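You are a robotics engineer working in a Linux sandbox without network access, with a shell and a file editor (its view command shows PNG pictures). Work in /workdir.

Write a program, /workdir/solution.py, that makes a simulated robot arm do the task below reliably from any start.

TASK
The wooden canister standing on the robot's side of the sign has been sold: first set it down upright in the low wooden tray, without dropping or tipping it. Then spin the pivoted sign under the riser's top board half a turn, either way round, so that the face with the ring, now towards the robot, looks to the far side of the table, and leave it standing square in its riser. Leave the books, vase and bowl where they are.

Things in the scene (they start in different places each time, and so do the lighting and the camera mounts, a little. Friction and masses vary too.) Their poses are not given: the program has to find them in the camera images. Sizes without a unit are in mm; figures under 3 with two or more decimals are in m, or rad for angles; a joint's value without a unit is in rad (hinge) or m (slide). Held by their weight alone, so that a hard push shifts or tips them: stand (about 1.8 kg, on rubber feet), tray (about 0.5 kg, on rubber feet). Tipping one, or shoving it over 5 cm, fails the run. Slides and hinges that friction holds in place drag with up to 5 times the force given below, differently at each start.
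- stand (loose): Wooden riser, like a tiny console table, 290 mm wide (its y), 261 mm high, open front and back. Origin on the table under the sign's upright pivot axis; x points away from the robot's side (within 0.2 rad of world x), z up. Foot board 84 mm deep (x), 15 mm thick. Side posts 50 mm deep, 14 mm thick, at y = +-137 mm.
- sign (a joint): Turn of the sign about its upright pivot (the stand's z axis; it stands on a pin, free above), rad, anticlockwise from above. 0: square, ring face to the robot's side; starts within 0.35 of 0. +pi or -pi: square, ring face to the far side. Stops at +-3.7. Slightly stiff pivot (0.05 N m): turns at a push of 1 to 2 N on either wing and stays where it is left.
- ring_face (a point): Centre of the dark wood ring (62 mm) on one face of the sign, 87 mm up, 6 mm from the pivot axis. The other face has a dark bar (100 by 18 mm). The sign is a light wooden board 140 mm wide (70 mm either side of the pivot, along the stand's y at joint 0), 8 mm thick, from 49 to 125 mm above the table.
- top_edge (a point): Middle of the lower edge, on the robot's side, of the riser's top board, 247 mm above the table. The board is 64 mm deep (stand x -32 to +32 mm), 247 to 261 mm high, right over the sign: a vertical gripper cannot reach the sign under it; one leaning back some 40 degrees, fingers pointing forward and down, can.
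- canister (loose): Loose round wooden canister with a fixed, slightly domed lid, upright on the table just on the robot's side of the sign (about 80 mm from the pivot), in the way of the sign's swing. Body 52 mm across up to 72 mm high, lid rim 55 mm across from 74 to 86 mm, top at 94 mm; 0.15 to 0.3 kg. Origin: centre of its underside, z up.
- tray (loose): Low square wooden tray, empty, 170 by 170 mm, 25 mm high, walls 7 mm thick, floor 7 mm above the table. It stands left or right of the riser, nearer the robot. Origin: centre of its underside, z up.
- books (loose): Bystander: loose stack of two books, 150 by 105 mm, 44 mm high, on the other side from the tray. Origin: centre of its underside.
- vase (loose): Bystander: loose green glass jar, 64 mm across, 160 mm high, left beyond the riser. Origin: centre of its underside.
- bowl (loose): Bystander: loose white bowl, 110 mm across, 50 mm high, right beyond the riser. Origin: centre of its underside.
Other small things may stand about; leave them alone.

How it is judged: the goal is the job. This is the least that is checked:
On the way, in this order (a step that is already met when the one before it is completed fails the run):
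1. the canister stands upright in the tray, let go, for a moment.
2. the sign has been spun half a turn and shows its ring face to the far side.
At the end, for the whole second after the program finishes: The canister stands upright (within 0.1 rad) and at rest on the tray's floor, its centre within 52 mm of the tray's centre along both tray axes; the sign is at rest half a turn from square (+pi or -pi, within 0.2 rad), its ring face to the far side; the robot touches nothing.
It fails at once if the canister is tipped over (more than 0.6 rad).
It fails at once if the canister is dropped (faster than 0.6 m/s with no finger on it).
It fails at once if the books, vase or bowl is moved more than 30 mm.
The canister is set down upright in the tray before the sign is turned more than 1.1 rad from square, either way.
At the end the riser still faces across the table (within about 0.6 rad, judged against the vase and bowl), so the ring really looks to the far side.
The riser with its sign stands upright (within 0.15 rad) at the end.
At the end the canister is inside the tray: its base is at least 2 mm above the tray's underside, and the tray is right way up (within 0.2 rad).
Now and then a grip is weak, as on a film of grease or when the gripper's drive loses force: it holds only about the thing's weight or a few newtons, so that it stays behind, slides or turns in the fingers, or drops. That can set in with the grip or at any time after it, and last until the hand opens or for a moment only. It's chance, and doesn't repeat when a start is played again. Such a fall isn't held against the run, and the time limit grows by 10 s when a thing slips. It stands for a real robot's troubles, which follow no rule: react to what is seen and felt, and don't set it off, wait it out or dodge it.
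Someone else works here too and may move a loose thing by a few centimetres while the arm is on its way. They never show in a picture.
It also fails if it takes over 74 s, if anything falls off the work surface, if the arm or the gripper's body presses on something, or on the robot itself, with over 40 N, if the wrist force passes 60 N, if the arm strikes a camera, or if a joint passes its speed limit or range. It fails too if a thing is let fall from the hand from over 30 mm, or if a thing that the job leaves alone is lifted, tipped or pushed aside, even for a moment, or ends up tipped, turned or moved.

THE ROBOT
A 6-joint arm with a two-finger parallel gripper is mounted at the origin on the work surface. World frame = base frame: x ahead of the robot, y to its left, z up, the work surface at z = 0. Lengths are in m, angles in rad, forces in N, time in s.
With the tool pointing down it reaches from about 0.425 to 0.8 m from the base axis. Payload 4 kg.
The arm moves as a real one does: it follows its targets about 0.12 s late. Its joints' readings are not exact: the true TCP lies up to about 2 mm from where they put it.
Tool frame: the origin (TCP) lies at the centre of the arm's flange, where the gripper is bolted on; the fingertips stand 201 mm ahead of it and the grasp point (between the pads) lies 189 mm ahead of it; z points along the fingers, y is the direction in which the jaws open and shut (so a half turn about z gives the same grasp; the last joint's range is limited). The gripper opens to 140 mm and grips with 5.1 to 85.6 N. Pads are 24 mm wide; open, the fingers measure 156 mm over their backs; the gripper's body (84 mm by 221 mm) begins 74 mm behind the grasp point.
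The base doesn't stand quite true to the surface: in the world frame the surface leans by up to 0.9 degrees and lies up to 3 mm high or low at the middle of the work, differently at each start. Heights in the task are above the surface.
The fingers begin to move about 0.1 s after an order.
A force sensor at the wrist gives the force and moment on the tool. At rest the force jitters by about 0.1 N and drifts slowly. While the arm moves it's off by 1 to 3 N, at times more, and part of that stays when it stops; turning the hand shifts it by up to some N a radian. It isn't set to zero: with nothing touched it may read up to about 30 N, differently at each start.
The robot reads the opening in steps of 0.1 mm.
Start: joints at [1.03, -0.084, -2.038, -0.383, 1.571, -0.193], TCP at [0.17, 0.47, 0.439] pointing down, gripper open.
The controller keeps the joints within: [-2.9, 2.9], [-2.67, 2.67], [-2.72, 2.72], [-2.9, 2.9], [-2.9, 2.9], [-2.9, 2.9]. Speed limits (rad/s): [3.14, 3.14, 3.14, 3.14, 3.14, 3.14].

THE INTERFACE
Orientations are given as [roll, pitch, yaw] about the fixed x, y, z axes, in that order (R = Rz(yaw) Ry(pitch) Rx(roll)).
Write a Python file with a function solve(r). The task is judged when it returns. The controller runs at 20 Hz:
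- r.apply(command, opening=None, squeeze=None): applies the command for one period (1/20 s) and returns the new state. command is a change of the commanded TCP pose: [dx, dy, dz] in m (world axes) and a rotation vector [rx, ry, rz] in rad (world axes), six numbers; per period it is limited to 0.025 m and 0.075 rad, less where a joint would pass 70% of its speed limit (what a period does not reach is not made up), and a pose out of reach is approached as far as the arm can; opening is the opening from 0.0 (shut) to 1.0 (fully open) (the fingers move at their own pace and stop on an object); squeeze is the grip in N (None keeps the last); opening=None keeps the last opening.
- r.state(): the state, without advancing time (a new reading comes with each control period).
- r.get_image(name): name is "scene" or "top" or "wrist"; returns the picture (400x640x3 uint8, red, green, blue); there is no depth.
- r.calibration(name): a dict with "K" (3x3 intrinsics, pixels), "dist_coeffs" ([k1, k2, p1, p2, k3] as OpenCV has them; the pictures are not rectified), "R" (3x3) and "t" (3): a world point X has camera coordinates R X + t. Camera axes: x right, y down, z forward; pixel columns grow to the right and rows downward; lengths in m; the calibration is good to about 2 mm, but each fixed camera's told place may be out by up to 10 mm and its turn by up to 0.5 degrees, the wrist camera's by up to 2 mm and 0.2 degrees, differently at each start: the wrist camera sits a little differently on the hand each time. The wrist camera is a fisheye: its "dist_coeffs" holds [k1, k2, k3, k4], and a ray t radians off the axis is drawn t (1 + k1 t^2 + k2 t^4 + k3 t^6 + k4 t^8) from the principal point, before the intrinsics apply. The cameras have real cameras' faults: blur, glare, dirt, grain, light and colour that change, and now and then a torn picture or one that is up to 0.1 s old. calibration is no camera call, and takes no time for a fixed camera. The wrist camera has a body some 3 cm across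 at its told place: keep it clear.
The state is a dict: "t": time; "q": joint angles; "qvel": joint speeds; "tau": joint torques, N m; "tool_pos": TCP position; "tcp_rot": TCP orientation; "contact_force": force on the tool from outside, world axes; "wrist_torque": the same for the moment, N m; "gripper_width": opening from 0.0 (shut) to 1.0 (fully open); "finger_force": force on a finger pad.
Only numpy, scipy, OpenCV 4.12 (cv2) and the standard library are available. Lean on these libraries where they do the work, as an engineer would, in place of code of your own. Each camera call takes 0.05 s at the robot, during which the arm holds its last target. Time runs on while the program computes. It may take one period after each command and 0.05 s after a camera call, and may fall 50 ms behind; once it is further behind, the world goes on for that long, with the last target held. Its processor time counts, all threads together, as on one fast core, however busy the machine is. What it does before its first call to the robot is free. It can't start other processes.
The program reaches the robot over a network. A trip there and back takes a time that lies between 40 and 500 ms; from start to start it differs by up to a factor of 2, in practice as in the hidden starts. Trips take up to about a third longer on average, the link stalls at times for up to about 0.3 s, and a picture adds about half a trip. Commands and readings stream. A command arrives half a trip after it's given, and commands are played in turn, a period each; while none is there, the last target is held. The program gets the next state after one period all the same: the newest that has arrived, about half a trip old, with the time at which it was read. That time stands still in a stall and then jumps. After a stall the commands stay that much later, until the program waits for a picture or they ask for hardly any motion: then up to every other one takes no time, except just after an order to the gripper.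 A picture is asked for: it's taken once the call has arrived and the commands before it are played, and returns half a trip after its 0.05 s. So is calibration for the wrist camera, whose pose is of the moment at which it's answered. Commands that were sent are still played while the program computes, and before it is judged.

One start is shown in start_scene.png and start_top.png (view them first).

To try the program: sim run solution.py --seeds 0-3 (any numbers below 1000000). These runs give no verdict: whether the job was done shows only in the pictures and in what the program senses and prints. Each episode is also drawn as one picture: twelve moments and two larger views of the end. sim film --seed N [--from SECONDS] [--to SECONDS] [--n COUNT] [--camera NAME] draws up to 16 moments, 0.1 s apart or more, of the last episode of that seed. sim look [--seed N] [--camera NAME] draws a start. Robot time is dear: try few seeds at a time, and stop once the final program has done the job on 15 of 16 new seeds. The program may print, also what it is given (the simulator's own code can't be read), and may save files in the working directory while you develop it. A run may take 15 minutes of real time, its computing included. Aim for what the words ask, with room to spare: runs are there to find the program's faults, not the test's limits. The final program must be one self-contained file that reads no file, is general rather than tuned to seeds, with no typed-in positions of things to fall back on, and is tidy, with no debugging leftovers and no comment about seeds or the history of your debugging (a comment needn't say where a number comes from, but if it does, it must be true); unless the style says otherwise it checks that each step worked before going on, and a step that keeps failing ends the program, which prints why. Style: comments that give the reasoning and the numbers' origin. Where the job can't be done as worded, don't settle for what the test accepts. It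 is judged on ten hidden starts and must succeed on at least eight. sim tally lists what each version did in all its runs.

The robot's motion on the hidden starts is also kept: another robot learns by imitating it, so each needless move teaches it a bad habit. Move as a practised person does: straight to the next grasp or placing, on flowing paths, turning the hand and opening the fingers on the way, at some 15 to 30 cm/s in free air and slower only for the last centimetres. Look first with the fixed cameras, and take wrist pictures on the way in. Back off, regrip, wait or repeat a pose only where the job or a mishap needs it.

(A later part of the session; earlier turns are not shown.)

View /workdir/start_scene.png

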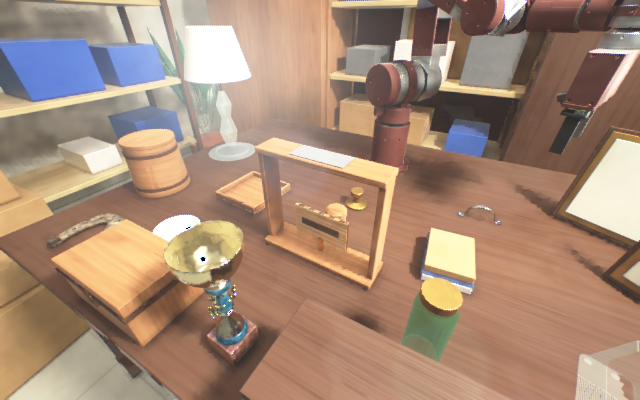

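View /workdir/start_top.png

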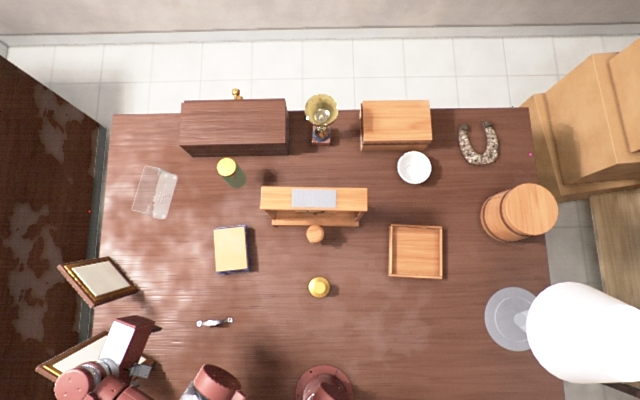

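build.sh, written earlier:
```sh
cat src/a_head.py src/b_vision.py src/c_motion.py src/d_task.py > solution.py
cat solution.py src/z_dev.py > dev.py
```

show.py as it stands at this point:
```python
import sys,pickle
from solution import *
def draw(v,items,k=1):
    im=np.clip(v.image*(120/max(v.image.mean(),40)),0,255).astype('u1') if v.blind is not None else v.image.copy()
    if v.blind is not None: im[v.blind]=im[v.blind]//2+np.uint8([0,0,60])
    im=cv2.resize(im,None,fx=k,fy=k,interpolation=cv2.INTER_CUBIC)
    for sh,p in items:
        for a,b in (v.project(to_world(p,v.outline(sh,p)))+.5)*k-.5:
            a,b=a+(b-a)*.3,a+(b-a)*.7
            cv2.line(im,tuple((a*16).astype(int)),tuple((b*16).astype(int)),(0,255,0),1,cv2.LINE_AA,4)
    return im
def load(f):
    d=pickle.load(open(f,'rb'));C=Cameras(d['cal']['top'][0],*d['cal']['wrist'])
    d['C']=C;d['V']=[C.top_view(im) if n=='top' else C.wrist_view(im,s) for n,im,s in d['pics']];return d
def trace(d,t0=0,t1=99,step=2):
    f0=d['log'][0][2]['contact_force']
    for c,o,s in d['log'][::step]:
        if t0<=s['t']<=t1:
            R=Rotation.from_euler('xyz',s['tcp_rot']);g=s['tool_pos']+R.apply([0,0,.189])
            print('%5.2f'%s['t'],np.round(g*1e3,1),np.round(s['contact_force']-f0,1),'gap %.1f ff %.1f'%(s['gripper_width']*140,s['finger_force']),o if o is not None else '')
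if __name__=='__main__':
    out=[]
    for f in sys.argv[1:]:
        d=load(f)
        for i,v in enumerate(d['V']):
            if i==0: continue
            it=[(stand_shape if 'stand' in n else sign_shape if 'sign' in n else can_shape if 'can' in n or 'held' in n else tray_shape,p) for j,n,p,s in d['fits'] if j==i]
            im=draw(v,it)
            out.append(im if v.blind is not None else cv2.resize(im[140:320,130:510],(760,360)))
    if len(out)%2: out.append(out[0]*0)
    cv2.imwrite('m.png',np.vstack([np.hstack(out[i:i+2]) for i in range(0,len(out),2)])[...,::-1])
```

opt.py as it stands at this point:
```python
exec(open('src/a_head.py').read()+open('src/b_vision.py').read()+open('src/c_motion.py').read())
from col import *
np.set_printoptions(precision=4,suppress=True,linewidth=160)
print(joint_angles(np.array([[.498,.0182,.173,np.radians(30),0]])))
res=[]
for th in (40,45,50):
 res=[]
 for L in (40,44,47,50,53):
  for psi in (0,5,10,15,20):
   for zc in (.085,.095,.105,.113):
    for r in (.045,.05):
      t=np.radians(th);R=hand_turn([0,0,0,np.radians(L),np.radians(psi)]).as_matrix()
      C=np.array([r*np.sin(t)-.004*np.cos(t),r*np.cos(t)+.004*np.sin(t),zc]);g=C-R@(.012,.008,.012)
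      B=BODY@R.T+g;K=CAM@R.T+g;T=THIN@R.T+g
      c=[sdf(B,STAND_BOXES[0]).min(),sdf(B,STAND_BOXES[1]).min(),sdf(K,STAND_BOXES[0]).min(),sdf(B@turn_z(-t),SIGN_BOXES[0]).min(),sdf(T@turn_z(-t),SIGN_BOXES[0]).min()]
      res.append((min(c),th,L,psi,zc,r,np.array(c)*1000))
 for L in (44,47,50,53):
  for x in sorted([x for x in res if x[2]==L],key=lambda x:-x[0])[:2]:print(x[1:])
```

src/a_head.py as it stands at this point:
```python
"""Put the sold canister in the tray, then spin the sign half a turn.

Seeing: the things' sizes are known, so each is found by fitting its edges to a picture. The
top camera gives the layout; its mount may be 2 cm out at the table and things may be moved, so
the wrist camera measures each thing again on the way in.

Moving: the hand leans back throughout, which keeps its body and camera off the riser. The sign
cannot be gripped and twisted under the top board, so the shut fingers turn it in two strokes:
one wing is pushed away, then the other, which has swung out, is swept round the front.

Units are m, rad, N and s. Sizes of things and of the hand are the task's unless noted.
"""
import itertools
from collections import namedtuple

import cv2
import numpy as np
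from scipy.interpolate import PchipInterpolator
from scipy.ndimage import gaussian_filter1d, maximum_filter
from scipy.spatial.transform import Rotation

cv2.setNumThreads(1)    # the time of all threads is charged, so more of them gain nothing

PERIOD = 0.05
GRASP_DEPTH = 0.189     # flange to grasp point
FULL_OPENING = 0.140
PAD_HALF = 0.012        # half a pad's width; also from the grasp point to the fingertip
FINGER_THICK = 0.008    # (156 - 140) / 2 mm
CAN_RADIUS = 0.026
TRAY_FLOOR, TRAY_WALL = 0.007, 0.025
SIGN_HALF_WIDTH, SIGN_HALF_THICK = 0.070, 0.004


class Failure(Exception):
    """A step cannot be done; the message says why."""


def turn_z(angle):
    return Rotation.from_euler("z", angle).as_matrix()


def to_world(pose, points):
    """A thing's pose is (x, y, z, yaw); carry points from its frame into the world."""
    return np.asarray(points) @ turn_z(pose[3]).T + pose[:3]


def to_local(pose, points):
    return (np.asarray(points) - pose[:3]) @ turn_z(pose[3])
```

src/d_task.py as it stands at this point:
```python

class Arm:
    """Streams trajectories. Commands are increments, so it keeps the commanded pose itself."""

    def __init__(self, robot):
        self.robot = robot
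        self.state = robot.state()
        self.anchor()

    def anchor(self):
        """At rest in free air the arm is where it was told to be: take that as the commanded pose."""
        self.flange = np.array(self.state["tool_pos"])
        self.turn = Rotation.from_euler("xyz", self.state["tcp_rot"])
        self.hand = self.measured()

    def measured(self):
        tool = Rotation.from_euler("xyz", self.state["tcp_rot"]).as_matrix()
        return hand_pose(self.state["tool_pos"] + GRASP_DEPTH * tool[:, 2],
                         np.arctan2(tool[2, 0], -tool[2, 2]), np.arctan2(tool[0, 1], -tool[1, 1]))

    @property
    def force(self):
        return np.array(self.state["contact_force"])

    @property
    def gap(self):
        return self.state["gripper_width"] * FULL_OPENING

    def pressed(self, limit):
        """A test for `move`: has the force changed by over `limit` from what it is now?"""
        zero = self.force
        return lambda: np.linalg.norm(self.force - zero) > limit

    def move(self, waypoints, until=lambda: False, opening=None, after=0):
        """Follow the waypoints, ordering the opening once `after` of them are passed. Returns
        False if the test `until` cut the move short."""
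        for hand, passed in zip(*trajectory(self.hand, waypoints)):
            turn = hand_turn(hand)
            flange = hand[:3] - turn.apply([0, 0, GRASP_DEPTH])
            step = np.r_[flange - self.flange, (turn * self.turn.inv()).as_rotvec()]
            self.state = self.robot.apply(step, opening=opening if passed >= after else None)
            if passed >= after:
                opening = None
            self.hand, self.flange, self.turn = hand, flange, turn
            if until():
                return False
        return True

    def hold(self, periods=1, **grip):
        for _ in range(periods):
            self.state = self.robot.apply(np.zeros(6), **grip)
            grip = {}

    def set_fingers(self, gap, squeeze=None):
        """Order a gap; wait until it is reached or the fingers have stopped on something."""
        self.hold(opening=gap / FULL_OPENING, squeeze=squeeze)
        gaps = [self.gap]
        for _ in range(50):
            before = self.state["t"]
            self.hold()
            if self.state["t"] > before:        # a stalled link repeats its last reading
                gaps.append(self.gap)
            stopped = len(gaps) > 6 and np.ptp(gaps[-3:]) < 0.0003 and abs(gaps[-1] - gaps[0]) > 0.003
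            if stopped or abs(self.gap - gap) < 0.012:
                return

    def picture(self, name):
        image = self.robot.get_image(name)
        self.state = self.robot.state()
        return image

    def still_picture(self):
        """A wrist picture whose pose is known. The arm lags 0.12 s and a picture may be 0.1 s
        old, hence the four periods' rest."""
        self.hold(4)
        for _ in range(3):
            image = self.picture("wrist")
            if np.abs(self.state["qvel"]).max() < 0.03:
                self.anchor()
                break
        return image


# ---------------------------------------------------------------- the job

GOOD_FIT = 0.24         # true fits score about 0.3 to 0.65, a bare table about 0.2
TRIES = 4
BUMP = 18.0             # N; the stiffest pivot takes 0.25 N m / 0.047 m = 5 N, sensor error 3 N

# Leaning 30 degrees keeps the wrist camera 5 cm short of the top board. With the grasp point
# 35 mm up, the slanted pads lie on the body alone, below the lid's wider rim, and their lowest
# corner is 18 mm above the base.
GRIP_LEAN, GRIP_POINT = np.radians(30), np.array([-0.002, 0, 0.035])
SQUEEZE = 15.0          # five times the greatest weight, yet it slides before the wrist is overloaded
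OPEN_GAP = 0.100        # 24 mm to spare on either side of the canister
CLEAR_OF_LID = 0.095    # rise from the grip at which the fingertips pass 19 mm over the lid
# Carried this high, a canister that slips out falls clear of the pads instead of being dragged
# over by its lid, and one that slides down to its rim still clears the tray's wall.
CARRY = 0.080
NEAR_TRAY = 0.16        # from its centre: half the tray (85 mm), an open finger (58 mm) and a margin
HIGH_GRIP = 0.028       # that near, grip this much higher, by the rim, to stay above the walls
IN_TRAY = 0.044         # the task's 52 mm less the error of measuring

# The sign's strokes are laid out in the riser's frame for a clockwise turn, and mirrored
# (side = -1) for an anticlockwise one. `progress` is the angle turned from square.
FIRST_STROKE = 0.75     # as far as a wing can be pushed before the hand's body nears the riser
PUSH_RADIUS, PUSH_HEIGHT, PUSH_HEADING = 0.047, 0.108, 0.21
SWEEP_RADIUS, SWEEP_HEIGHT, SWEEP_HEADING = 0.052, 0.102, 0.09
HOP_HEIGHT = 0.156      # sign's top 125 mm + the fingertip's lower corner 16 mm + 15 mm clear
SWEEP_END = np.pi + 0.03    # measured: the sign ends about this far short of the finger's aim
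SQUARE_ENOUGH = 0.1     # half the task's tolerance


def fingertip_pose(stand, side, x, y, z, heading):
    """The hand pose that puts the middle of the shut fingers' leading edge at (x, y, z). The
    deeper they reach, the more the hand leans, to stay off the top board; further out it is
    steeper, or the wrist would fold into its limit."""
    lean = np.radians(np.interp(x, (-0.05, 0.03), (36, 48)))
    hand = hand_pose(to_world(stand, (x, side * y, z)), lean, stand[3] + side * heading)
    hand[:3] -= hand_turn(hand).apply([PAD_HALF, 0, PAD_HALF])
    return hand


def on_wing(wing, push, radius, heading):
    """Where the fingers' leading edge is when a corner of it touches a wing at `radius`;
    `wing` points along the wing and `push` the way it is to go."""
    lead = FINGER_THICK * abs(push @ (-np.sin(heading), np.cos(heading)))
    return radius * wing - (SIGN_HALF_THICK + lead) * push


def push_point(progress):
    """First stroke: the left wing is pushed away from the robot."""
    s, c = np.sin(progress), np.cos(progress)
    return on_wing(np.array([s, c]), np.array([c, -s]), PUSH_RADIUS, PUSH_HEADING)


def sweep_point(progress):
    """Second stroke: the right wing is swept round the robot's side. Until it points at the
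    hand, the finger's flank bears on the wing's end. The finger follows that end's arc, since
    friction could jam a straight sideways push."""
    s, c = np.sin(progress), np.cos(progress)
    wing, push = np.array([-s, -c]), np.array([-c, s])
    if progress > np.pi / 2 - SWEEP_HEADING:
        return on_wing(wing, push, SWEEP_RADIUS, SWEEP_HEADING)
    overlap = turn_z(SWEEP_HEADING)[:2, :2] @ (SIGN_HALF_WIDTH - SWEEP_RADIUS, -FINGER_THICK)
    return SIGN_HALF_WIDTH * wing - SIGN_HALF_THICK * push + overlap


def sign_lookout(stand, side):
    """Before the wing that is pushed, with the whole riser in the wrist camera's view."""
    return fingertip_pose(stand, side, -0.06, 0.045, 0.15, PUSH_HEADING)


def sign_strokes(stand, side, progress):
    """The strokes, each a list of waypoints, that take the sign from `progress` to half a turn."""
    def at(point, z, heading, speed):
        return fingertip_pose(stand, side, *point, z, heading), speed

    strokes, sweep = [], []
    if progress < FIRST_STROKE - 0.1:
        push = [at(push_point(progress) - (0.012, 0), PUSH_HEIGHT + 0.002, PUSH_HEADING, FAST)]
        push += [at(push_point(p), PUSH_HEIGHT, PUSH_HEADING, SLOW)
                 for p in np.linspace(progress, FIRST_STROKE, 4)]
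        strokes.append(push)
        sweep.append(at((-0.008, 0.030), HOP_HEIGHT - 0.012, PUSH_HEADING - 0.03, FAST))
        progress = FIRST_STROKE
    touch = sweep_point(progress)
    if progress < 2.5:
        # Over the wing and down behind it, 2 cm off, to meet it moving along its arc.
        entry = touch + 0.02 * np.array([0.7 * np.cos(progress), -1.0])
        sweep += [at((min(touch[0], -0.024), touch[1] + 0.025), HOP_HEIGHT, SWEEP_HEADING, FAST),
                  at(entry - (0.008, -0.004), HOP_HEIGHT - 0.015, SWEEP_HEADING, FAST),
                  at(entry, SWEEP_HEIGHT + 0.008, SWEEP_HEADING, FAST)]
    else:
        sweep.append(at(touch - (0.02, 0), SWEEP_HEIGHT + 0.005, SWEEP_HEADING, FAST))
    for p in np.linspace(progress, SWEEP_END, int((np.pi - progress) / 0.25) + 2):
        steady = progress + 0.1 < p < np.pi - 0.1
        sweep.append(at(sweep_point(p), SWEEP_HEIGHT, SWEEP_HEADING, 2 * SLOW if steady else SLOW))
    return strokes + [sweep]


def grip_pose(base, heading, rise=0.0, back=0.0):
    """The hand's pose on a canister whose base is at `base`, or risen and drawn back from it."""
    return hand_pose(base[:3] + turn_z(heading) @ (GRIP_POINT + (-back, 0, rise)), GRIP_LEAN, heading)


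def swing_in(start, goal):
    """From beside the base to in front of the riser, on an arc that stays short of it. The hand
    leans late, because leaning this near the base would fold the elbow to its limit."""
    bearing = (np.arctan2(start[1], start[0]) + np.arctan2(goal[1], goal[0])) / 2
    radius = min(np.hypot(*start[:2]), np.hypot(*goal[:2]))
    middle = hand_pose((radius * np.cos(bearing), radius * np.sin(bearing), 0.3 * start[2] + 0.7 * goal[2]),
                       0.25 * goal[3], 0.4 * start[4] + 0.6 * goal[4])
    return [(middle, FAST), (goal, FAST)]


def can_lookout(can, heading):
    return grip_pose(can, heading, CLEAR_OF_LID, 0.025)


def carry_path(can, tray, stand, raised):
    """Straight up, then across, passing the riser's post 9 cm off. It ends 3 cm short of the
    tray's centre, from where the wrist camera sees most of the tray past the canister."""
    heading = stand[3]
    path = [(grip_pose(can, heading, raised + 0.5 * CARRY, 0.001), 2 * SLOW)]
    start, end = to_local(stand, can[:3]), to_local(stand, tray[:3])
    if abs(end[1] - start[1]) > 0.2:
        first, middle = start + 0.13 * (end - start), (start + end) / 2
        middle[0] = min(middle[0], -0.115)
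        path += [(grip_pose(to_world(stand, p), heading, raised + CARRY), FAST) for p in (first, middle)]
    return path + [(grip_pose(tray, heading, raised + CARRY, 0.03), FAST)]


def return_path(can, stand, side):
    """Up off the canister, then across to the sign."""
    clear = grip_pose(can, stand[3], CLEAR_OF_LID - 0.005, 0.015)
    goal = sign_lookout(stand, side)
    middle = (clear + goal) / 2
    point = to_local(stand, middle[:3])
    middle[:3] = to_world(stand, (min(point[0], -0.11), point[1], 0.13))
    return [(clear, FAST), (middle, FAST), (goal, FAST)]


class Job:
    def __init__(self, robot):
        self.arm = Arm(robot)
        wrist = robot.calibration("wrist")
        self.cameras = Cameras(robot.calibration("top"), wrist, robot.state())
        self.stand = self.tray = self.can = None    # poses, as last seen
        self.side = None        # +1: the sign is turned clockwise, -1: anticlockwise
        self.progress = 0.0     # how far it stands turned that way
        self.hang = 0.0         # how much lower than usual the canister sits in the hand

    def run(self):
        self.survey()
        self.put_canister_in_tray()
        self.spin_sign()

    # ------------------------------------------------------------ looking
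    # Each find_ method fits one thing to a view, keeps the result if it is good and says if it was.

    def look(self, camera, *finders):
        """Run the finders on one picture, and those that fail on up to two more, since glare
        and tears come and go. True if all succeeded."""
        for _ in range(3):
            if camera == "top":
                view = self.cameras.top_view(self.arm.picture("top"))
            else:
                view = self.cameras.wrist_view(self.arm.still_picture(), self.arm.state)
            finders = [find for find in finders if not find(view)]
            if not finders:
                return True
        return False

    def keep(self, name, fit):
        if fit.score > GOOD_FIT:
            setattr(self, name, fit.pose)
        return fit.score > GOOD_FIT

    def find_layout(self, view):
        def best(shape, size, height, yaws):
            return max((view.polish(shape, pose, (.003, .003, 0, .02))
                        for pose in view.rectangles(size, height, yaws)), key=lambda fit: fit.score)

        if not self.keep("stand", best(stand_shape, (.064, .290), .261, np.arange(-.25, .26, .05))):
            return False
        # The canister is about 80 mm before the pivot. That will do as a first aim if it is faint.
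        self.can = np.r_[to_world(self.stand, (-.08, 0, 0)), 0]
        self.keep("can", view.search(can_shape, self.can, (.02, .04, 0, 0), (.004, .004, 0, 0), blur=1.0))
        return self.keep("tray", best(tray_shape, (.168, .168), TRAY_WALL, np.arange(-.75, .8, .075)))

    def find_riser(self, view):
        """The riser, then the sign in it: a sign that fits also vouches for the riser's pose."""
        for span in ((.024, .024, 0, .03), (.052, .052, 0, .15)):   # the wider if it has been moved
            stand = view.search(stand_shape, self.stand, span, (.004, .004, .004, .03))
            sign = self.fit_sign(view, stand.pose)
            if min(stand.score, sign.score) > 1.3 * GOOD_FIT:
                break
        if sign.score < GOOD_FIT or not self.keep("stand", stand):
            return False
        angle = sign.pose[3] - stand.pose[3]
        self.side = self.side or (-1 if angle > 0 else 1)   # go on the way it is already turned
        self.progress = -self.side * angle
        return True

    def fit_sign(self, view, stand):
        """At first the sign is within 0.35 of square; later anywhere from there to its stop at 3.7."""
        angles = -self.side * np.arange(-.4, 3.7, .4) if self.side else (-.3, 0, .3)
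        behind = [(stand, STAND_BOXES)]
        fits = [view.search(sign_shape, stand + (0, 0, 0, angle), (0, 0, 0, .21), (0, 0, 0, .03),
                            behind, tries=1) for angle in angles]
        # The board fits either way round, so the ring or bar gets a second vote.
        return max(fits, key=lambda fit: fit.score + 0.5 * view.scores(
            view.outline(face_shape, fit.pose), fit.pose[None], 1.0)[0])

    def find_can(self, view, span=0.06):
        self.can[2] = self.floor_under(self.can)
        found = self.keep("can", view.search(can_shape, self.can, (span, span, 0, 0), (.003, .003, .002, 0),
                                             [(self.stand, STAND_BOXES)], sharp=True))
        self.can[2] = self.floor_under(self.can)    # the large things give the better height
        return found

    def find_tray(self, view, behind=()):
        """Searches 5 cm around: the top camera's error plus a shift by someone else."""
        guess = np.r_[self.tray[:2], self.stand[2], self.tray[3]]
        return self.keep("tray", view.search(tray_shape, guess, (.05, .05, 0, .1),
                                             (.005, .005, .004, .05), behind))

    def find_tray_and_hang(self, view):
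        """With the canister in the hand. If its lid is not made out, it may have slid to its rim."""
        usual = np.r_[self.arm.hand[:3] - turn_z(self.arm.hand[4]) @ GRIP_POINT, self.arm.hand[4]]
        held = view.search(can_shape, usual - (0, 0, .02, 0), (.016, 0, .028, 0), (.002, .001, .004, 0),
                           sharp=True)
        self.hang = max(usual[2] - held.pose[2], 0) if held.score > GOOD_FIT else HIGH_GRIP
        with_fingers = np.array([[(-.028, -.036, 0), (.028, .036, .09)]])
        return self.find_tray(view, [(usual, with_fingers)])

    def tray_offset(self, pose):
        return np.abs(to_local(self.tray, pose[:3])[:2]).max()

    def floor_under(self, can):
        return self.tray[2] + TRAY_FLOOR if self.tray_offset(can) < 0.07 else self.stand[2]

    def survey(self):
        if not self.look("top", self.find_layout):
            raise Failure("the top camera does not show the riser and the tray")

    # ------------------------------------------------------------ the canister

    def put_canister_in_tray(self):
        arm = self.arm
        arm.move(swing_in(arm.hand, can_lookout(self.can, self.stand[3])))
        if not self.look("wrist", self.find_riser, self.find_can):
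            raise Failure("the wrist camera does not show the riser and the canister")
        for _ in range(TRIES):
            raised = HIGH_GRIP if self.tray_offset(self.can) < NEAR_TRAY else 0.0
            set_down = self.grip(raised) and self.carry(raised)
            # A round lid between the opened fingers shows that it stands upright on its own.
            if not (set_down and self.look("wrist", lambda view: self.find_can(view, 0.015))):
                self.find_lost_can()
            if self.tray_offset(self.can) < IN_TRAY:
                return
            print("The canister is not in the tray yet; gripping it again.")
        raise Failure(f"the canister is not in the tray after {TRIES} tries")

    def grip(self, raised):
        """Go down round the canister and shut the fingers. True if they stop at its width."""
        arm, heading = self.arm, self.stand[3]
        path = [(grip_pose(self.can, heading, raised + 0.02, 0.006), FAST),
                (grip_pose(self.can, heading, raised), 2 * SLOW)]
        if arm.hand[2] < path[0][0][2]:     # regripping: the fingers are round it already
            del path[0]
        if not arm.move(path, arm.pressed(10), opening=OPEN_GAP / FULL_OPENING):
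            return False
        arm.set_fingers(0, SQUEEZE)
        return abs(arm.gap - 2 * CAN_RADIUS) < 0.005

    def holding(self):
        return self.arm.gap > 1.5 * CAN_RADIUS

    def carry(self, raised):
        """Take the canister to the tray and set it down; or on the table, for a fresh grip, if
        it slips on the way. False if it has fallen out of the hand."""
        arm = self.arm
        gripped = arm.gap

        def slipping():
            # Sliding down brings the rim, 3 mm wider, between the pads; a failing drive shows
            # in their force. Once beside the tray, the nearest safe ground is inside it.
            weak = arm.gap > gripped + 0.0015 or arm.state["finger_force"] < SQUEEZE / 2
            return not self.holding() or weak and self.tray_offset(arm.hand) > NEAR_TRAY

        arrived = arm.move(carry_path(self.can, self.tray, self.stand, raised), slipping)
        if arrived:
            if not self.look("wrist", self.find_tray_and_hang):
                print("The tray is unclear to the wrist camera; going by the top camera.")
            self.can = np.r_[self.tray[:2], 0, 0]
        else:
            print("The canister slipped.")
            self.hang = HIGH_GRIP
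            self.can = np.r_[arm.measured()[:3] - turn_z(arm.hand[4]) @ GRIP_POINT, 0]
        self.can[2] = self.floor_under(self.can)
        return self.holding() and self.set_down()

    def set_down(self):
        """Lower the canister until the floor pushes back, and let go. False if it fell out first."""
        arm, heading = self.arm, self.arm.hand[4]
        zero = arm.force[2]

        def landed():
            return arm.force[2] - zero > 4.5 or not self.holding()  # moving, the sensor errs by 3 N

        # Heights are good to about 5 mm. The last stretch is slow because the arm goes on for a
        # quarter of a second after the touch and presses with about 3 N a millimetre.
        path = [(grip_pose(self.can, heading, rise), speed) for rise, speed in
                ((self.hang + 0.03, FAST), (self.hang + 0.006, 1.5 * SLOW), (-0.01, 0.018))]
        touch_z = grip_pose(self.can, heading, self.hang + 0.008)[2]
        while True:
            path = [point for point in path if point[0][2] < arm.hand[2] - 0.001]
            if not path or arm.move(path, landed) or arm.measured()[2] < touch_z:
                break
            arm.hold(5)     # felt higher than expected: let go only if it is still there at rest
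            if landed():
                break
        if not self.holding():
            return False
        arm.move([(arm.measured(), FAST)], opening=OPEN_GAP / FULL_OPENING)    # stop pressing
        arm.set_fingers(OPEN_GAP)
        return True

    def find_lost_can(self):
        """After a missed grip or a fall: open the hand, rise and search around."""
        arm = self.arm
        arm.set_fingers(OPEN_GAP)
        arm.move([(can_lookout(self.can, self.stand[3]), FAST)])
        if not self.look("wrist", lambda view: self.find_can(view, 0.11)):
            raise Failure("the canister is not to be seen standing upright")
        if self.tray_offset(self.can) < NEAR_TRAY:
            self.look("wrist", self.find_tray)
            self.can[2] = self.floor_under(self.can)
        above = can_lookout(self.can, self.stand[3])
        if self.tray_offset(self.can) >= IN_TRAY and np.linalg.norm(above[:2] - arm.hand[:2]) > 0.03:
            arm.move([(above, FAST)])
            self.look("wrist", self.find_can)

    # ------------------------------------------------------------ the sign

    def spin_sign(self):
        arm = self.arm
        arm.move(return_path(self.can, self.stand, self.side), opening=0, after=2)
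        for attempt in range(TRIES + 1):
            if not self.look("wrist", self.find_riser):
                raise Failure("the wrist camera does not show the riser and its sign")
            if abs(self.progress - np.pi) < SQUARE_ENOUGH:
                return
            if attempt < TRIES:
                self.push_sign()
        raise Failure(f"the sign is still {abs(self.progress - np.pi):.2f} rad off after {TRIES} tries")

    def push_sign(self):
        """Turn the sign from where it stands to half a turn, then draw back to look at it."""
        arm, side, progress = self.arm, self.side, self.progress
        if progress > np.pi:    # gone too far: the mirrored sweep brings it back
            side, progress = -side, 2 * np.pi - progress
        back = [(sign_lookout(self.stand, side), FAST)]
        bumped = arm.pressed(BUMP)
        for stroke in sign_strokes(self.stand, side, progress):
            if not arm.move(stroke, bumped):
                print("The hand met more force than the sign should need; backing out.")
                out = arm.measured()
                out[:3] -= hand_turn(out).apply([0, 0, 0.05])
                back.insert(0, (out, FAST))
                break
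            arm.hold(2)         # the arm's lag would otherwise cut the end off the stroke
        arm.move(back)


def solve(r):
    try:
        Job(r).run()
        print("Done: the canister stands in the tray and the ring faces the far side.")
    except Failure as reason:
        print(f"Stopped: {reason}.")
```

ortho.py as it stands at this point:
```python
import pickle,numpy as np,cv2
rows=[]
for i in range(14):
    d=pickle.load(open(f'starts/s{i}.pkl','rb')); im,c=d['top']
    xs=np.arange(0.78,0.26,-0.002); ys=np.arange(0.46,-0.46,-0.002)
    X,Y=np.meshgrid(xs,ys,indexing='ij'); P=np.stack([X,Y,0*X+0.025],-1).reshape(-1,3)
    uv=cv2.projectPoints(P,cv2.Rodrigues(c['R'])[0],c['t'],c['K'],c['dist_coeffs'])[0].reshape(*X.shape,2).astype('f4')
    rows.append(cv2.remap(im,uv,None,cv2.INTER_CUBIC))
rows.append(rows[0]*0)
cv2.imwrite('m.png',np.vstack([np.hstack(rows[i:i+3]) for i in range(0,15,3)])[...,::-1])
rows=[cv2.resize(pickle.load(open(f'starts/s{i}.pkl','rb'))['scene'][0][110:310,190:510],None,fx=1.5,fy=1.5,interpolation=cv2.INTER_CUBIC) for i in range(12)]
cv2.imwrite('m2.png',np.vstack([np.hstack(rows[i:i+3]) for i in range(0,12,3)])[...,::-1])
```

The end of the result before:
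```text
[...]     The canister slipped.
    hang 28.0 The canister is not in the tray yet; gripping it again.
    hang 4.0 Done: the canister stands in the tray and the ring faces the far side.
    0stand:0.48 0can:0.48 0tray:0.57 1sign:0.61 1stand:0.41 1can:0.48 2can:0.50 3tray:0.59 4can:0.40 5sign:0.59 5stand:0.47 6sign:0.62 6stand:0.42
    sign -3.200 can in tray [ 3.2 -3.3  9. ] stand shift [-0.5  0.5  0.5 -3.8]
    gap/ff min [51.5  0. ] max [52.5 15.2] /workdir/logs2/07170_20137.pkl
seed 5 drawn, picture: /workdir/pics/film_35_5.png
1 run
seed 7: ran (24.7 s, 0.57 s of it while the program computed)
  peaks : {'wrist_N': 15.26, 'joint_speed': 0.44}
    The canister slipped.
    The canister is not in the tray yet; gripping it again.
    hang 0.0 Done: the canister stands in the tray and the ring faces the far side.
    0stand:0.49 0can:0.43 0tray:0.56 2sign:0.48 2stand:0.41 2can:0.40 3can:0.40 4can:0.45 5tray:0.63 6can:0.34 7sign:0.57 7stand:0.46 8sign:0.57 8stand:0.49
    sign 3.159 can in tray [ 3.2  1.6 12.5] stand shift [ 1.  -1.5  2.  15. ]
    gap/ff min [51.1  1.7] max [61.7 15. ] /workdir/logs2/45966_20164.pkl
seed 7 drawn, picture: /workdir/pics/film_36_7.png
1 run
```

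```bash
cd /workdir; python3 -c "
from show import *
np.set_printoptions(suppress=True)
for f,a,b in (('34950_20110',4.7,10.5),('07170_20137',5.6,9.5),('45966_20164',5.8,9)):
  print(f);trace(load('logs2/'+f+'.pkl'),a,b,3)"; sed -i "s/'can' in n or 'held' in n/'can' in n/" show.py; python3 show.py logs2/45966_20164.pkl logs2/07170_20137.pkl
```

View /workdir/m.png

```text
34950_20110
 4.81 [547.3   9.4  36.2] [ 0.3  0.9 -0.1] gap 91.0 ff 0.0 
 4.96 [547.5   9.3  36.4] [ 0.   1.4 -0.2] gap 59.6 ff 0.0 
 5.10 [547.5   9.2  36.3] [-0.8  1.6  1.1] gap 51.5 ff 15.0 
 5.26 [547.6   9.2  36.3] [-1.2  1.4  2.7] gap 51.5 ff 15.0 0.3742857142857143
 5.40 [547.6   9.2  36.3] [-1.4  1.8  3.5] gap 51.5 ff 15.0 
 5.55 [545.9   9.3  38. ] [-0.3  1.4 -5.5] gap 51.9 ff 1.0 
 5.71 [546.2   9.2  56. ] [ 0.3  0.8 -2.2] gap 52.4 ff 1.4 
 5.85 [547.    9.2  67.2] [-0.3  0.9 -1.7] gap 52.5 ff 1.5 
 6.02 [545.9   9.3  64.2] [ 0.2  1.  -2.9] gap 52.5 ff 1.4 
 6.16 [546.2   9.3  62.2] [ 0.2  0.9 -3.4] gap 52.5 ff 1.4 
 6.31 [546.4   9.3  59.9] [-0.   0.8 -2.7] gap 52.5 ff 1.4 
 6.46 [546.5   9.2  57.5] [-0.3  0.9 -2.9] gap 52.5 ff 1.4 
 6.61 [546.6   9.2  54.9] [ 0.1  1.1 -2.4] gap 52.5 ff 1.4 
 6.75 [547.1   9.2  53.4] [-0.8  1.3  1.7] gap 52.5 ff 1.3 
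 6.91 [546.9   9.3  50.1] [-0.3  1.5  0.8] gap 52.4 ff 0.7 
 7.06 [546.7   9.5  47.2] [-0.8  1.   1. ] gap 52.4 ff 0.7 
 7.21 [546.7   9.6  44.4] [-0.6  0.9  0.6] gap 52.4 ff 0.7 
 7.35 [546.6   9.6  41.7] [ 0.5  1.2 -0.3] gap 52.4 ff 0.0 
 7.51 [546.6   9.6  38.9] [ 0.1  1.2 -0.4] gap 52.4 ff 0.0 
 7.66 [546.6   9.6  36.3] [ 0.2  1.6 -0.1] gap 52.4 ff 0.1 
 7.81 [546.7   9.6  33.7] [ 0.6  0.9 -0.6] gap 52.4 ff 0.1 
 7.96 [546.7   9.6  31.1] [-0.1  1.8 -0. ] gap 52.4 ff 0.1 
 8.11 [546.6   9.6  28.4] [-0.1  0.8 -0.3] gap 52.4 ff 0.2 0.7142857142857143
 8.25 [546.6   9.6  26.6] [0.4 1.  0.3] gap 52.4 ff 0.2 0.7142857142857143
 8.40 [546.5   9.7  25.8] [ 0.1  1.6 -0.8] gap 53.3 ff 0.0 
 8.55 [546.   10.1  28.7] [-0.1  1.3 -0.4] gap 80.1 ff 0.0 
 8.71 [545.8  10.2  28.8] [ 0.3  1.2 -0.5] gap 99.1 ff 0.0 
 9.13 [545.7  10.2  28.8] [ 0.4  1.  -0.5] gap 100.0 ff 0.0 0.7142857142857143
 9.28 [545.6  10.2  28.9] [ 0.6  0.9 -1.1] gap 100.0 ff 0.0 
 9.44 [544.   10.4  31.7] [ 0.5  1.6 -0.5] gap 100.0 ff 0.0 
 9.58 [543.   10.3  36. ] [0.3 1.  0.2] gap 99.1 ff 0.0 
 9.72 [542.7  10.1  36. ] [ 0.2  1.1 -0.5] gap 75.9 ff 0.0 
 9.86 [542.8  10.   36.1] [ 0.5  1.2 -0.6] gap 51.5 ff 15.0 
10.03 [542.8  10.   36.1] [ 0.4  1.4 -0.7] gap 51.5 ff 15.0 
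10.18 [542.4   9.8  36.2] [ 0.4  1.3 -2.7] gap 51.5 ff 15.0 
10.32 [541.7   9.8  43.6] [-0.2  1.1 -4.9] gap 51.5 ff 15.0 
10.47 [541.9   9.8  61.5] [-0.2  0.8 -3.5] gap 51.5 ff 15.0 
07170_20137
 5.73 [533.   25.1  65.1] [ 0.8  0.6 -2. ] gap 51.5 ff 15.0 
 5.89 [530.8  21.3  85.2] [-0.1  0.9 -2.1] gap 51.5 ff 15.0 
 6.03 [526.1   3.7 105.2] [ 0.5 -0.8 -1.6] gap 51.5 ff 15.0 0.3742857142857143
 6.17 [520.1 -16.8 114.1] [ 1.2 -0.3 -1. ] gap 51.8 ff 5.1 
 6.33 [510.2 -47.8 113.5] [-1.6  0.1 -5.2] gap 52.4 ff 4.2 
 6.48 [502.4 -73.8 113.5] [-0.2 -3.3 -3. ] gap 52.5 ff 3.4 
 6.63 [507.8 -55.6 112.6] [ 0.7 -0.4 -1.8] gap 52.5 ff 3.4 
 6.78 [515.4 -28.6 105.5] [-0.7  0.4 -2.5] gap 52.5 ff 3.5 
 6.94 [519.  -15.7  93.6] [ 0.4  1.4 -3. ] gap 52.5 ff 3.5 
 7.08 [519.3 -14.7  80.8] [-0.7 -0.5 -2.7] gap 52.5 ff 3.5 
 7.23 [519.  -14.8  68.2] [ 0.  -0.4 -3.2] gap 52.5 ff 3.5 
 7.38 [519.3 -15.   64.5] [ 0.3 -0.5 -2.3] gap 52.5 ff 3.5 
 7.53 [519.4 -15.7  62. ] [ 0.1 -0.2 -2.1] gap 52.5 ff 3.5 
 7.69 [519.3 -16.1  58.9] [-0.2 -0.4 -2.4] gap 52.5 ff 3.5 
 7.83 [519.2 -16.3  56.2] [-0.2 -0.3 -2.6] gap 52.5 ff 3.5 
 7.99 [519.2 -16.4  53.2] [ 0.5 -0.1 -2.5] gap 52.5 ff 3.5 
 8.10 [519.5 -16.4  51.9] [-0.4  0.   0.9] gap 52.5 ff 3.4 
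 8.28 [520.2 -16.6  50. ] [-0.6 -0.2  5.6] gap 52.5 ff 3.1 
 8.43 [519.1 -16.4  46.2] [ 0.6 -0.3  0.4] gap 52.4 ff 0.1 
 8.57 [519.  -16.3  43.8] [ 0.9  0.4 -0.1] gap 52.4 ff 0.1 
 8.74 [519.3 -16.4  48.1] [ 1.2 -0.3  0.7] gap 76.5 ff 0.0 
 8.88 [519.4 -16.3  49.8] [ 0.1 -0.2  0.6] gap 97.8 ff 0.0 
 9.03 [519.2 -16.2  49.6] [ 0.  -0.4  0. ] gap 99.9 ff 0.0 
 9.46 [519.2 -16.1  49.6] [ 0.1 -0.1  0.4] gap 100.0 ff 0.0 
45966_20164
 5.91 [517.9  76.8 111.3] [-0.8 -0.8 -1. ] gap 51.6 ff 15.0 0.44285714285714284
 6.06 [512.   97.4 115.2] [-0.2 -1.8 -3.1] gap 51.8 ff 5.1 
 6.20 [502.5 131.  114.9] [-0.   0.1  0.2] gap 60.8 ff 0.0 
 6.36 [489.1 173.3 114.8] [-1.1  0.3  1.1] gap 51.5 ff 0.0 
 6.50 [474.2 209.9 114.8] [-0.9 -0.2  1. ] gap 21.5 ff 0.0 0.7142857142857143
 6.66 [455.  249.2 115. ] [-1.7  2.7  1.8] gap 1.1 ff 0.0 
 6.80 [451.6 255.7 115.2] [-0.8 -0.9  0.1] gap 19.6 ff 0.0 
 6.95 [452.  255.7 115.2] [-0.8 -0.6  0.2] gap 52.3 ff 0.0 
 7.11 [452.  255.6 114.8] [-0.4 -0.8  0.1] gap 87.4 ff 0.0 
 7.26 [451.9 255.8 114.6] [-0.5 -0.8  0.3] gap 99.5 ff 0.0 
 7.41 [451.9 255.7 114.5] [-0.4 -0.1  0.3] gap 100.0 ff 0.0 
 7.56 [451.7 246.6 116.7] [0.  0.4 0.1] gap 100.0 ff 0.0 
 7.71 [452.8 224.7 122.8] [ 0.4 -1.1 -0. ] gap 100.0 ff 0.0 
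 7.86 [453.6 206.9 127.7] [ 0.3 -1.4  0.7] gap 100.0 ff 0.0 
 8.26 [453.5 202.3 129.1] [-0.5 -0.9 -0.1] gap 100.0 ff 0.0 
 8.41 [453.5 202.3 129.1] [-0.9 -0.1 -0.2] gap 100.0 ff 0.0 
 8.55 [455.6 198.  130. ] [-1.   0.8  0.4] gap 100.0 ff 0.0 
 8.72 [463.5 178.1 129.8] [-0.5 -0.4 -1.1] gap 100.0 ff 0.0 
 8.86 [473.5 152.7 129.7] [ 0.2 -1.2  0.2] gap 100.0 ff 0.0
```

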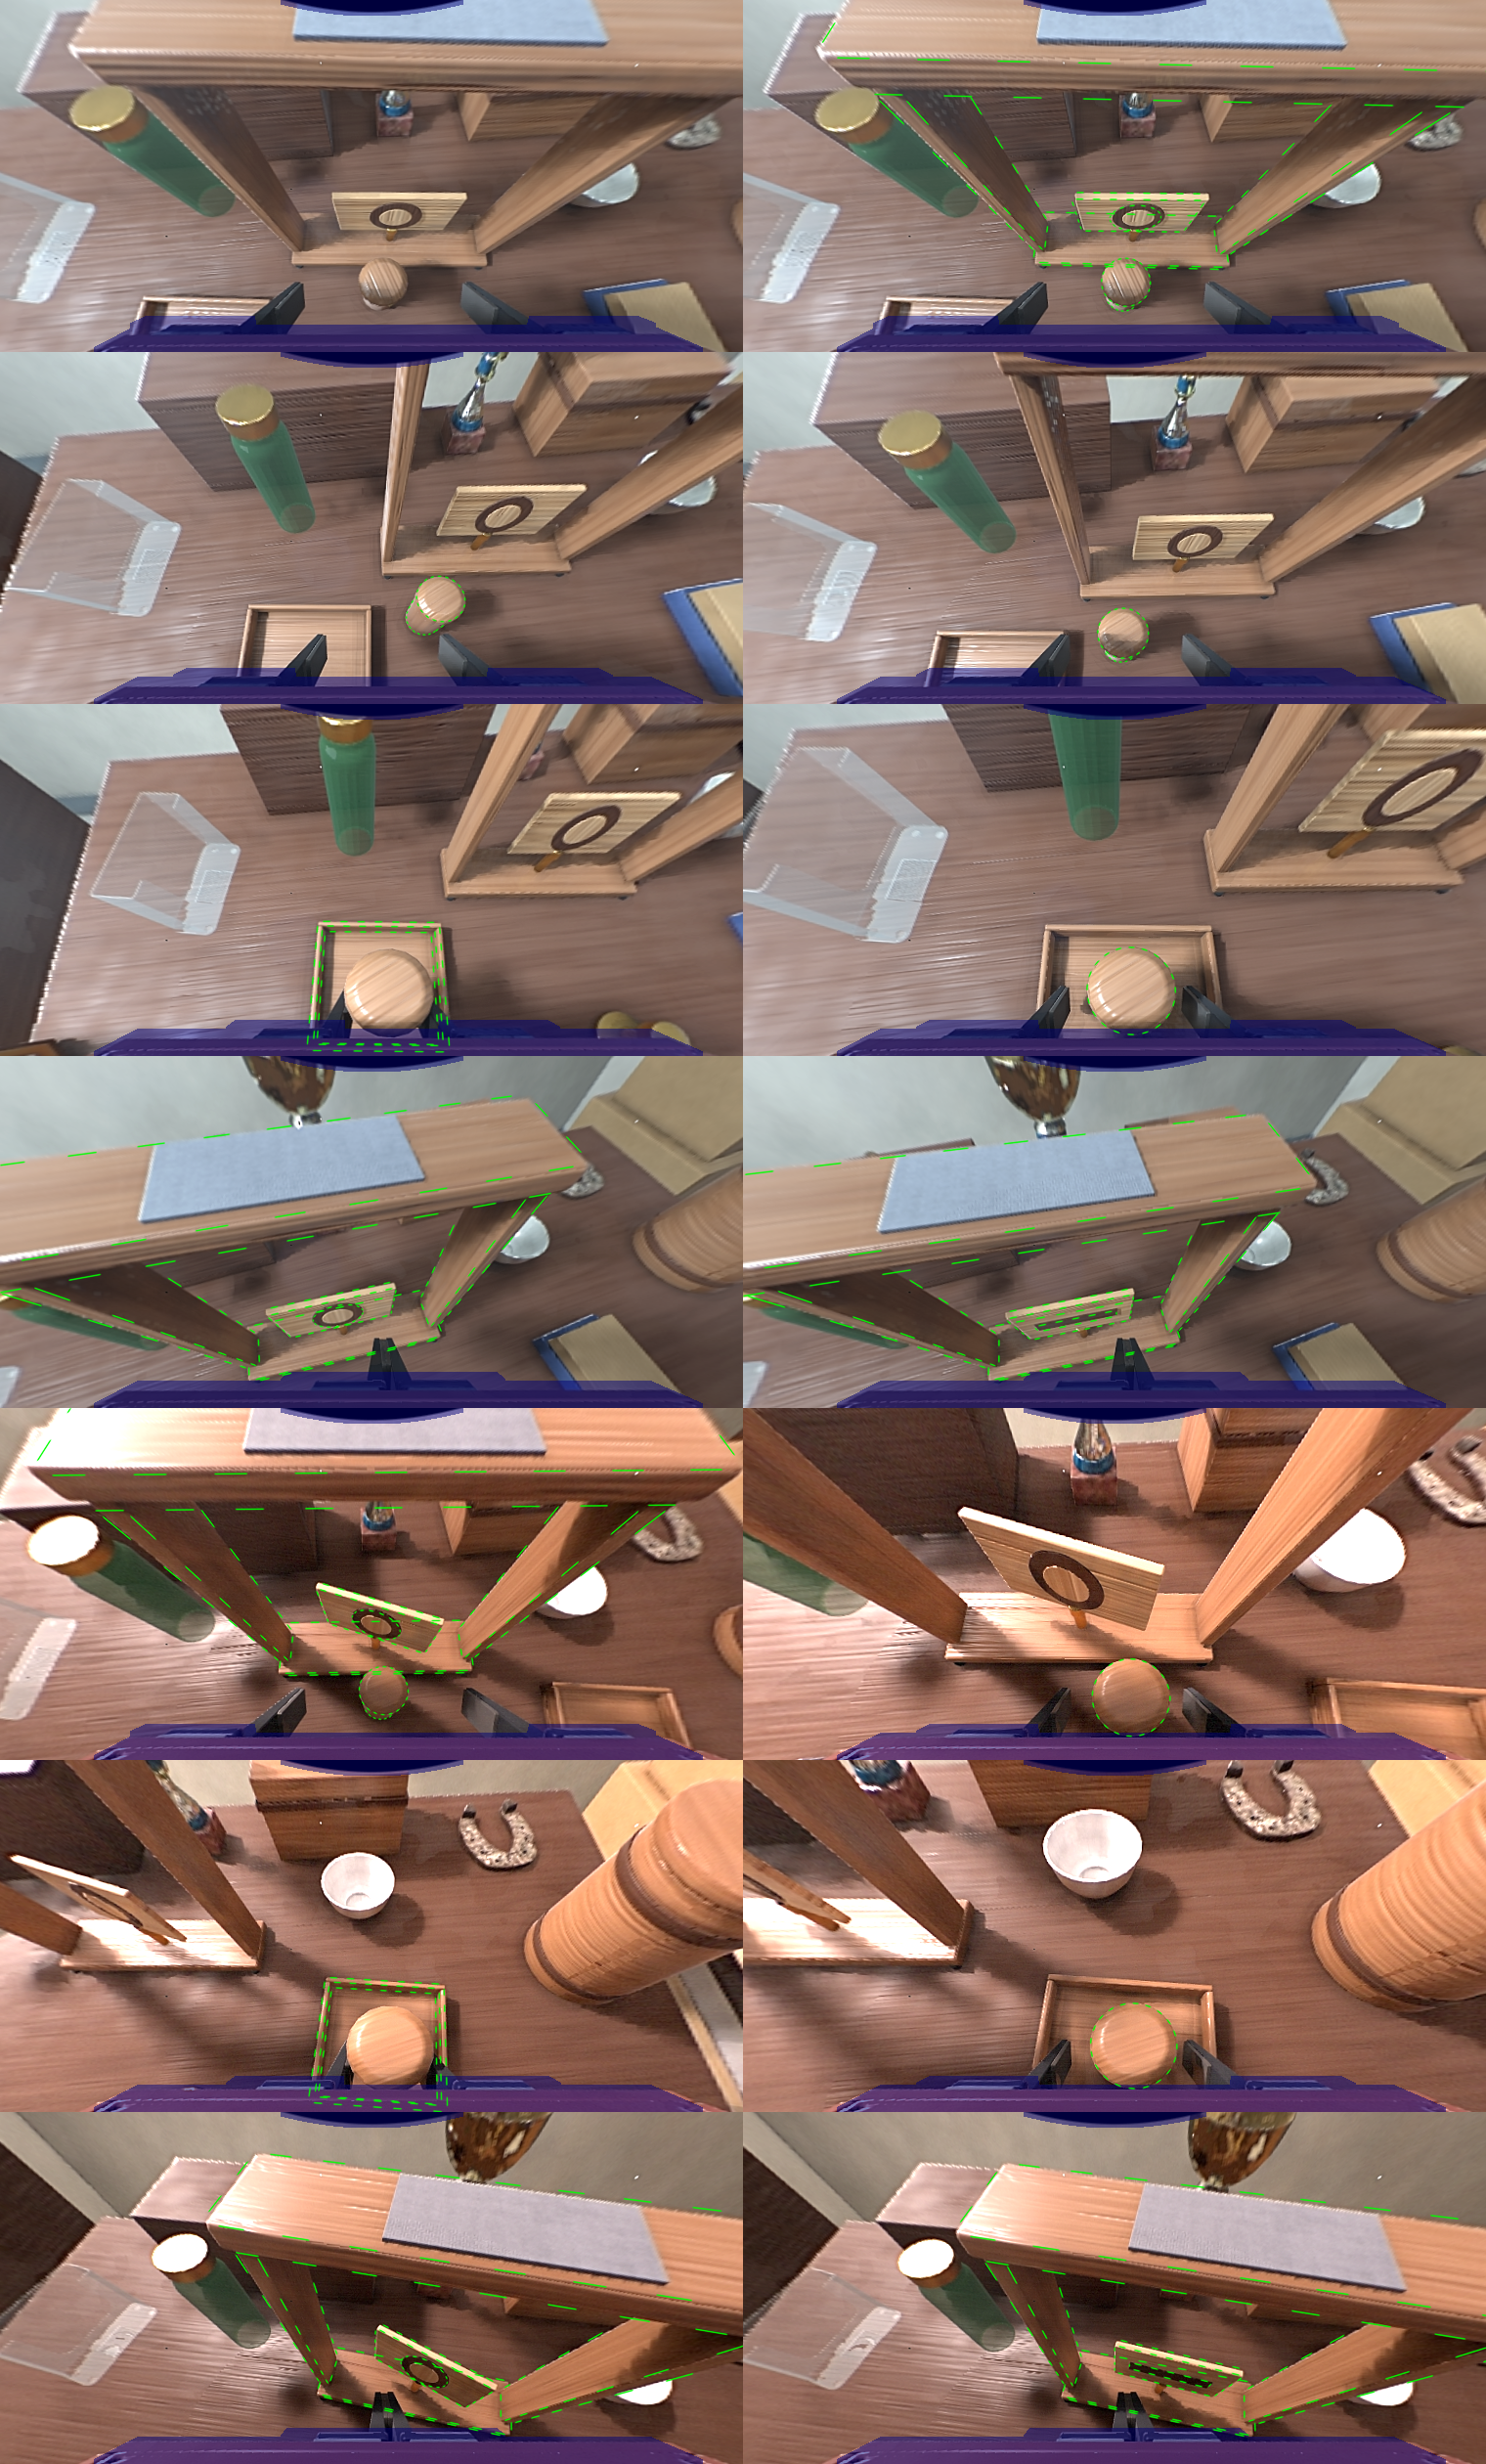

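```bash
cd /workdir; python3 - <<'E'
s=open('src/a_head.py').read()
s=s.replace("import namedtuple","import deque, namedtuple");open('src/a_head.py','w').write(s)
s=open('src/d_task.py').read()
def rep(a,b):
    global s
    assert s.count(a)==1,(s.count(a),a); s=s.replace(a,b)
rep('''        self.state = robot.state()
        self.anchor()

''','''        self.state = robot.state()
        self.recent = deque([self.force], maxlen=9)
        self.anchor()

    def apply(self, step, **grip):
        self.state = self.robot.apply(step, **grip)
        self.recent.append(self.force)

''')
rep('''    def pressed(self, limit):
        """A test for `move`: has the force changed by over `limit` from what it is now?"""
        zero = self.force
''','''    def force_zero(self):
        """The sensor has an offset that drifts, so contacts are judged against its recent level."""
        return np.median(self.recent, axis=0)

    def pressed(self, limit):
        """A test for `move`: has the force changed by over `limit` from what it is now?"""
        zero = self.force_zero()
''')
rep('''            self.state = self.robot.apply(step, opening=opening if passed >= after else None)
''','''            self.apply(step, opening=opening if passed >= after else None)
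''')
rep('''            self.state = self.robot.apply(np.zeros(6), **grip)
''','''            self.apply(np.zeros(6), **grip)
''')
rep("return self.arm.gap > 1.5 * CAN_RADIUS","return self.arm.gap > 2 * CAN_RADIUS - 0.006")
rep('''        gripped = arm.gap

''','''        gripped, last_felt = arm.gap, arm.hand

''')
rep('''            weak = arm.gap > gripped + 0.0015 or arm.state["finger_force"] < SQUEEZE / 2
''','''            nonlocal last_felt
            if arm.state["finger_force"] > 0 and self.holding():
                last_felt = arm.measured()
            weak = arm.gap > gripped + 0.0015 or arm.state["finger_force"] < SQUEEZE / 2
''')
rep('''            self.can = np.r_[self.tray[:2], 0, 0]
        else:
            print("The canister slipped.")
            self.hang = HIGH_GRIP
            self.can = np.r_[arm.measured()[:3] - turn_z(arm.hand[4]) @ GRIP_POINT, 0]
        self.can[2] = self.floor_under(self.can)
        return self.holding() and self.set_down()
''','''            self.can = np.r_[self.tray[:2], 0, 0]
        else:
            print("The canister slipped.")
            self.hang = HIGH_GRIP
            self.can = np.r_[arm.hand[:3] - turn_z(arm.hand[4]) @ GRIP_POINT, 0]
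        self.can[2] = self.floor_under(self.can)
        if self.holding() and self.set_down():
            return True
        self.can[:2] = last_felt[:2]
        return False
''')
rep("zero = arm.force[2]\n","zero = arm.force_zero()[2]\n")
rep('''            arm.hold(5)     # felt higher than expected: let go only if it is still there at rest
            if landed():
                break
''','''            # Felt higher than expected: let go only if it is firm, and still there at rest.
            arm.hold(5)
            if arm.force[2] - zero > 8 or not self.holding():
                break
            zero = arm.force[2]
''')
rep('''        if sign.score < GOOD_FIT or not self.keep("stand", stand):
            return False
        angle = sign.pose[3] - stand.pose[3]
        self.side = self.side or (-1 if angle > 0 else 1)   # go on the way it is already turned
        self.progress = -self.side * angle
        return True
''','''        # A jump since the last wrist picture may be a torn picture: the next one has to agree.
        jumped = self.side is not None and np.linalg.norm(stand.pose[:2] - self.stand[:2]) > 0.009
        if sign.score < GOOD_FIT or not self.keep("stand", stand):
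            return False
        angle = sign.pose[3] - stand.pose[3]
        self.side = self.side or (-1 if angle > 0 else 1)   # go on the way it is already turned
        self.progress = -self.side * angle
        return not jumped
''')
open('src/d_task.py','w').write(s)
E
sh build.sh; cat > stress.py <<'E'
from show import *
import glob
np.set_printoptions(precision=2,suppress=True,linewidth=220)
rng=np.random.default_rng(0)
def degrade(im,kind):
    x=im.astype('f4');h,w=im.shape[:2]
    if kind=='noise': x=x*.6+rng.normal(0,12,x.shape)
    if kind=='blur': x=cv2.GaussianBlur(x,(0,0),1.6)+rng.normal(0,4,x.shape)
    if kind=='glare':
        yy,xx=np.mgrid[:h,:w];c=rng.uniform((200,150),(440,260));x=x*1.2+140*np.exp(-((xx-c[0])**2+(yy-c[1])**2)/2/70**2)[...,None]
    if kind=='tear': r=rng.integers(150,270);x[r:]=np.roll(x[r:],rng.choice([-1,1])*rng.integers(4,16),1)
    return np.clip(x,0,255).astype('u1')
def job(C):
    j=Job.__new__(Job);j.cameras=C;j.side=None;j.sc={}
    def keep(n,f): j.sc[n]=f.score;return Job.keep(j,n,f)
    j.keep=keep;return j
seen={};[seen.setdefault(f[6:11],f) for f in sorted(glob.glob('logs2/*.pkl'))]
D=[load(f) for f in seen.values()]
w=D[0]['cal']['wrist']
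T=[pickle.load(open(f'starts/s{i}.pkl','rb'))['top'] for i in range(14)]
for kind in ('noise','blur','glare','tear','notray'):
    R=[]
    for im,c in T:
        C=Cameras(c,*w);a=job(C);v=C.top_view(im);a.find_layout(v);b=job(C)
        if kind=='notray':
            m=np.zeros(im.shape[:2],'u1');cv2.circle(m,tuple(v.project(a.tray[:3]).astype(int)),46,1,-1);v2=C.top_view(cv2.inpaint(im,m,3,cv2.INPAINT_TELEA))
        else: v2=C.top_view(degrade(im,kind))
        ok=b.find_layout(v2)
        R.append([np.linalg.norm((a.stand-b.stand)[:2])*1e3,np.linalg.norm((a.tray-b.tray)[:2])*1e3 if ok else -1,np.linalg.norm((a.can-b.can)[:2])*1e3,b.sc['stand'],b.sc['tray']])
    R=np.array(R);print('top',kind,'max err',R[:,:3].max(0),'min sc',R[:,3:].min(0),'max sc',R[:,3:].max(0),'fail',(R[:,1]<0).sum())
for kind in ('none','noise','blur','glare','tear','moved'):
    R=[]
    for d in D:
        C=d['C'];a=job(C);a.find_layout(d['V'][0]);b=job(C);b.find_layout(d['V'][0])
        i=[i for i,n,p,s in d['fits'] if n=='sign'];V=lambda k:C.wrist_view(degrade(d['pics'][k][1],kind),d['pics'][k][2])
        if kind=='moved': t=rng.uniform(0,6.3);b.stand[:2]+=.035*np.array([np.cos(t),np.sin(t)]);b.can[:2]+=.035*np.array([np.cos(t),np.sin(t)])
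        a.find_riser(d['V'][i[0]]);a.find_can(d['V'][i[0]]);v=V(i[0]);o1=b.find_riser(v);o2=b.find_can(v);e=[np.linalg.norm((a.stand-b.stand)[:2])*1e3,np.linalg.norm((a.can-b.can)[:2])*1e3];sc=[b.sc.get('stand',0),b.sc['can']]
        b.side=a.side
        if kind=='moved': b.stand[:2]+=.035*np.array([np.cos(t),np.sin(t)])
        a.find_riser(d['V'][i[-1]]);o3=b.find_riser(V(i[-1]))
        k=[i for i,n,p,s in d['fits'] if n=='can'][-1];a.can=[p for i,n,p,s in d['fits'] if n=='can'][-1].copy();b.can=a.can.copy();b.tray=a.tray;o4=b.find_can(V(k),.015)
        R.append([*e,np.linalg.norm((a.stand-b.stand)[:2])*1e3,abs(a.progress-b.progress),*sc,b.sc['can'],o1,o2,o3,o4])
    R=np.array(R);print('wrist',kind,'max err',R[:,:4].max(0),'min sc',R[:,4:7].min(0),'ok',R[:,7:].sum(0),len(R))
E
OMP_NUM_THREADS=1 python3 stress.py
```

```text
top noise max err [1.52 4.38 7.86] min sc [0.36 0.38] max sc [0.48 0.57] fail 0
top blur max err [ 6.35 25.93 19.09] min sc [0.36 0.38] max sc [0.46 0.56] fail 0
Traceback (most recent call last):
  File "/workdir/stress.py", line 29, in <module>
    R.append([np.linalg.norm((a.stand-b.stand)[:2])*1e3,np.linalg.norm((a.tray-b.tray)[:2])*1e3 if ok else -1,np.linalg.norm((a.can-b.can)[:2])*1e3,b.sc['stand'],b.sc['tray']])
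                                      ^^^^^^^
AttributeError: 'Job' object has no attribute 'stand'
```

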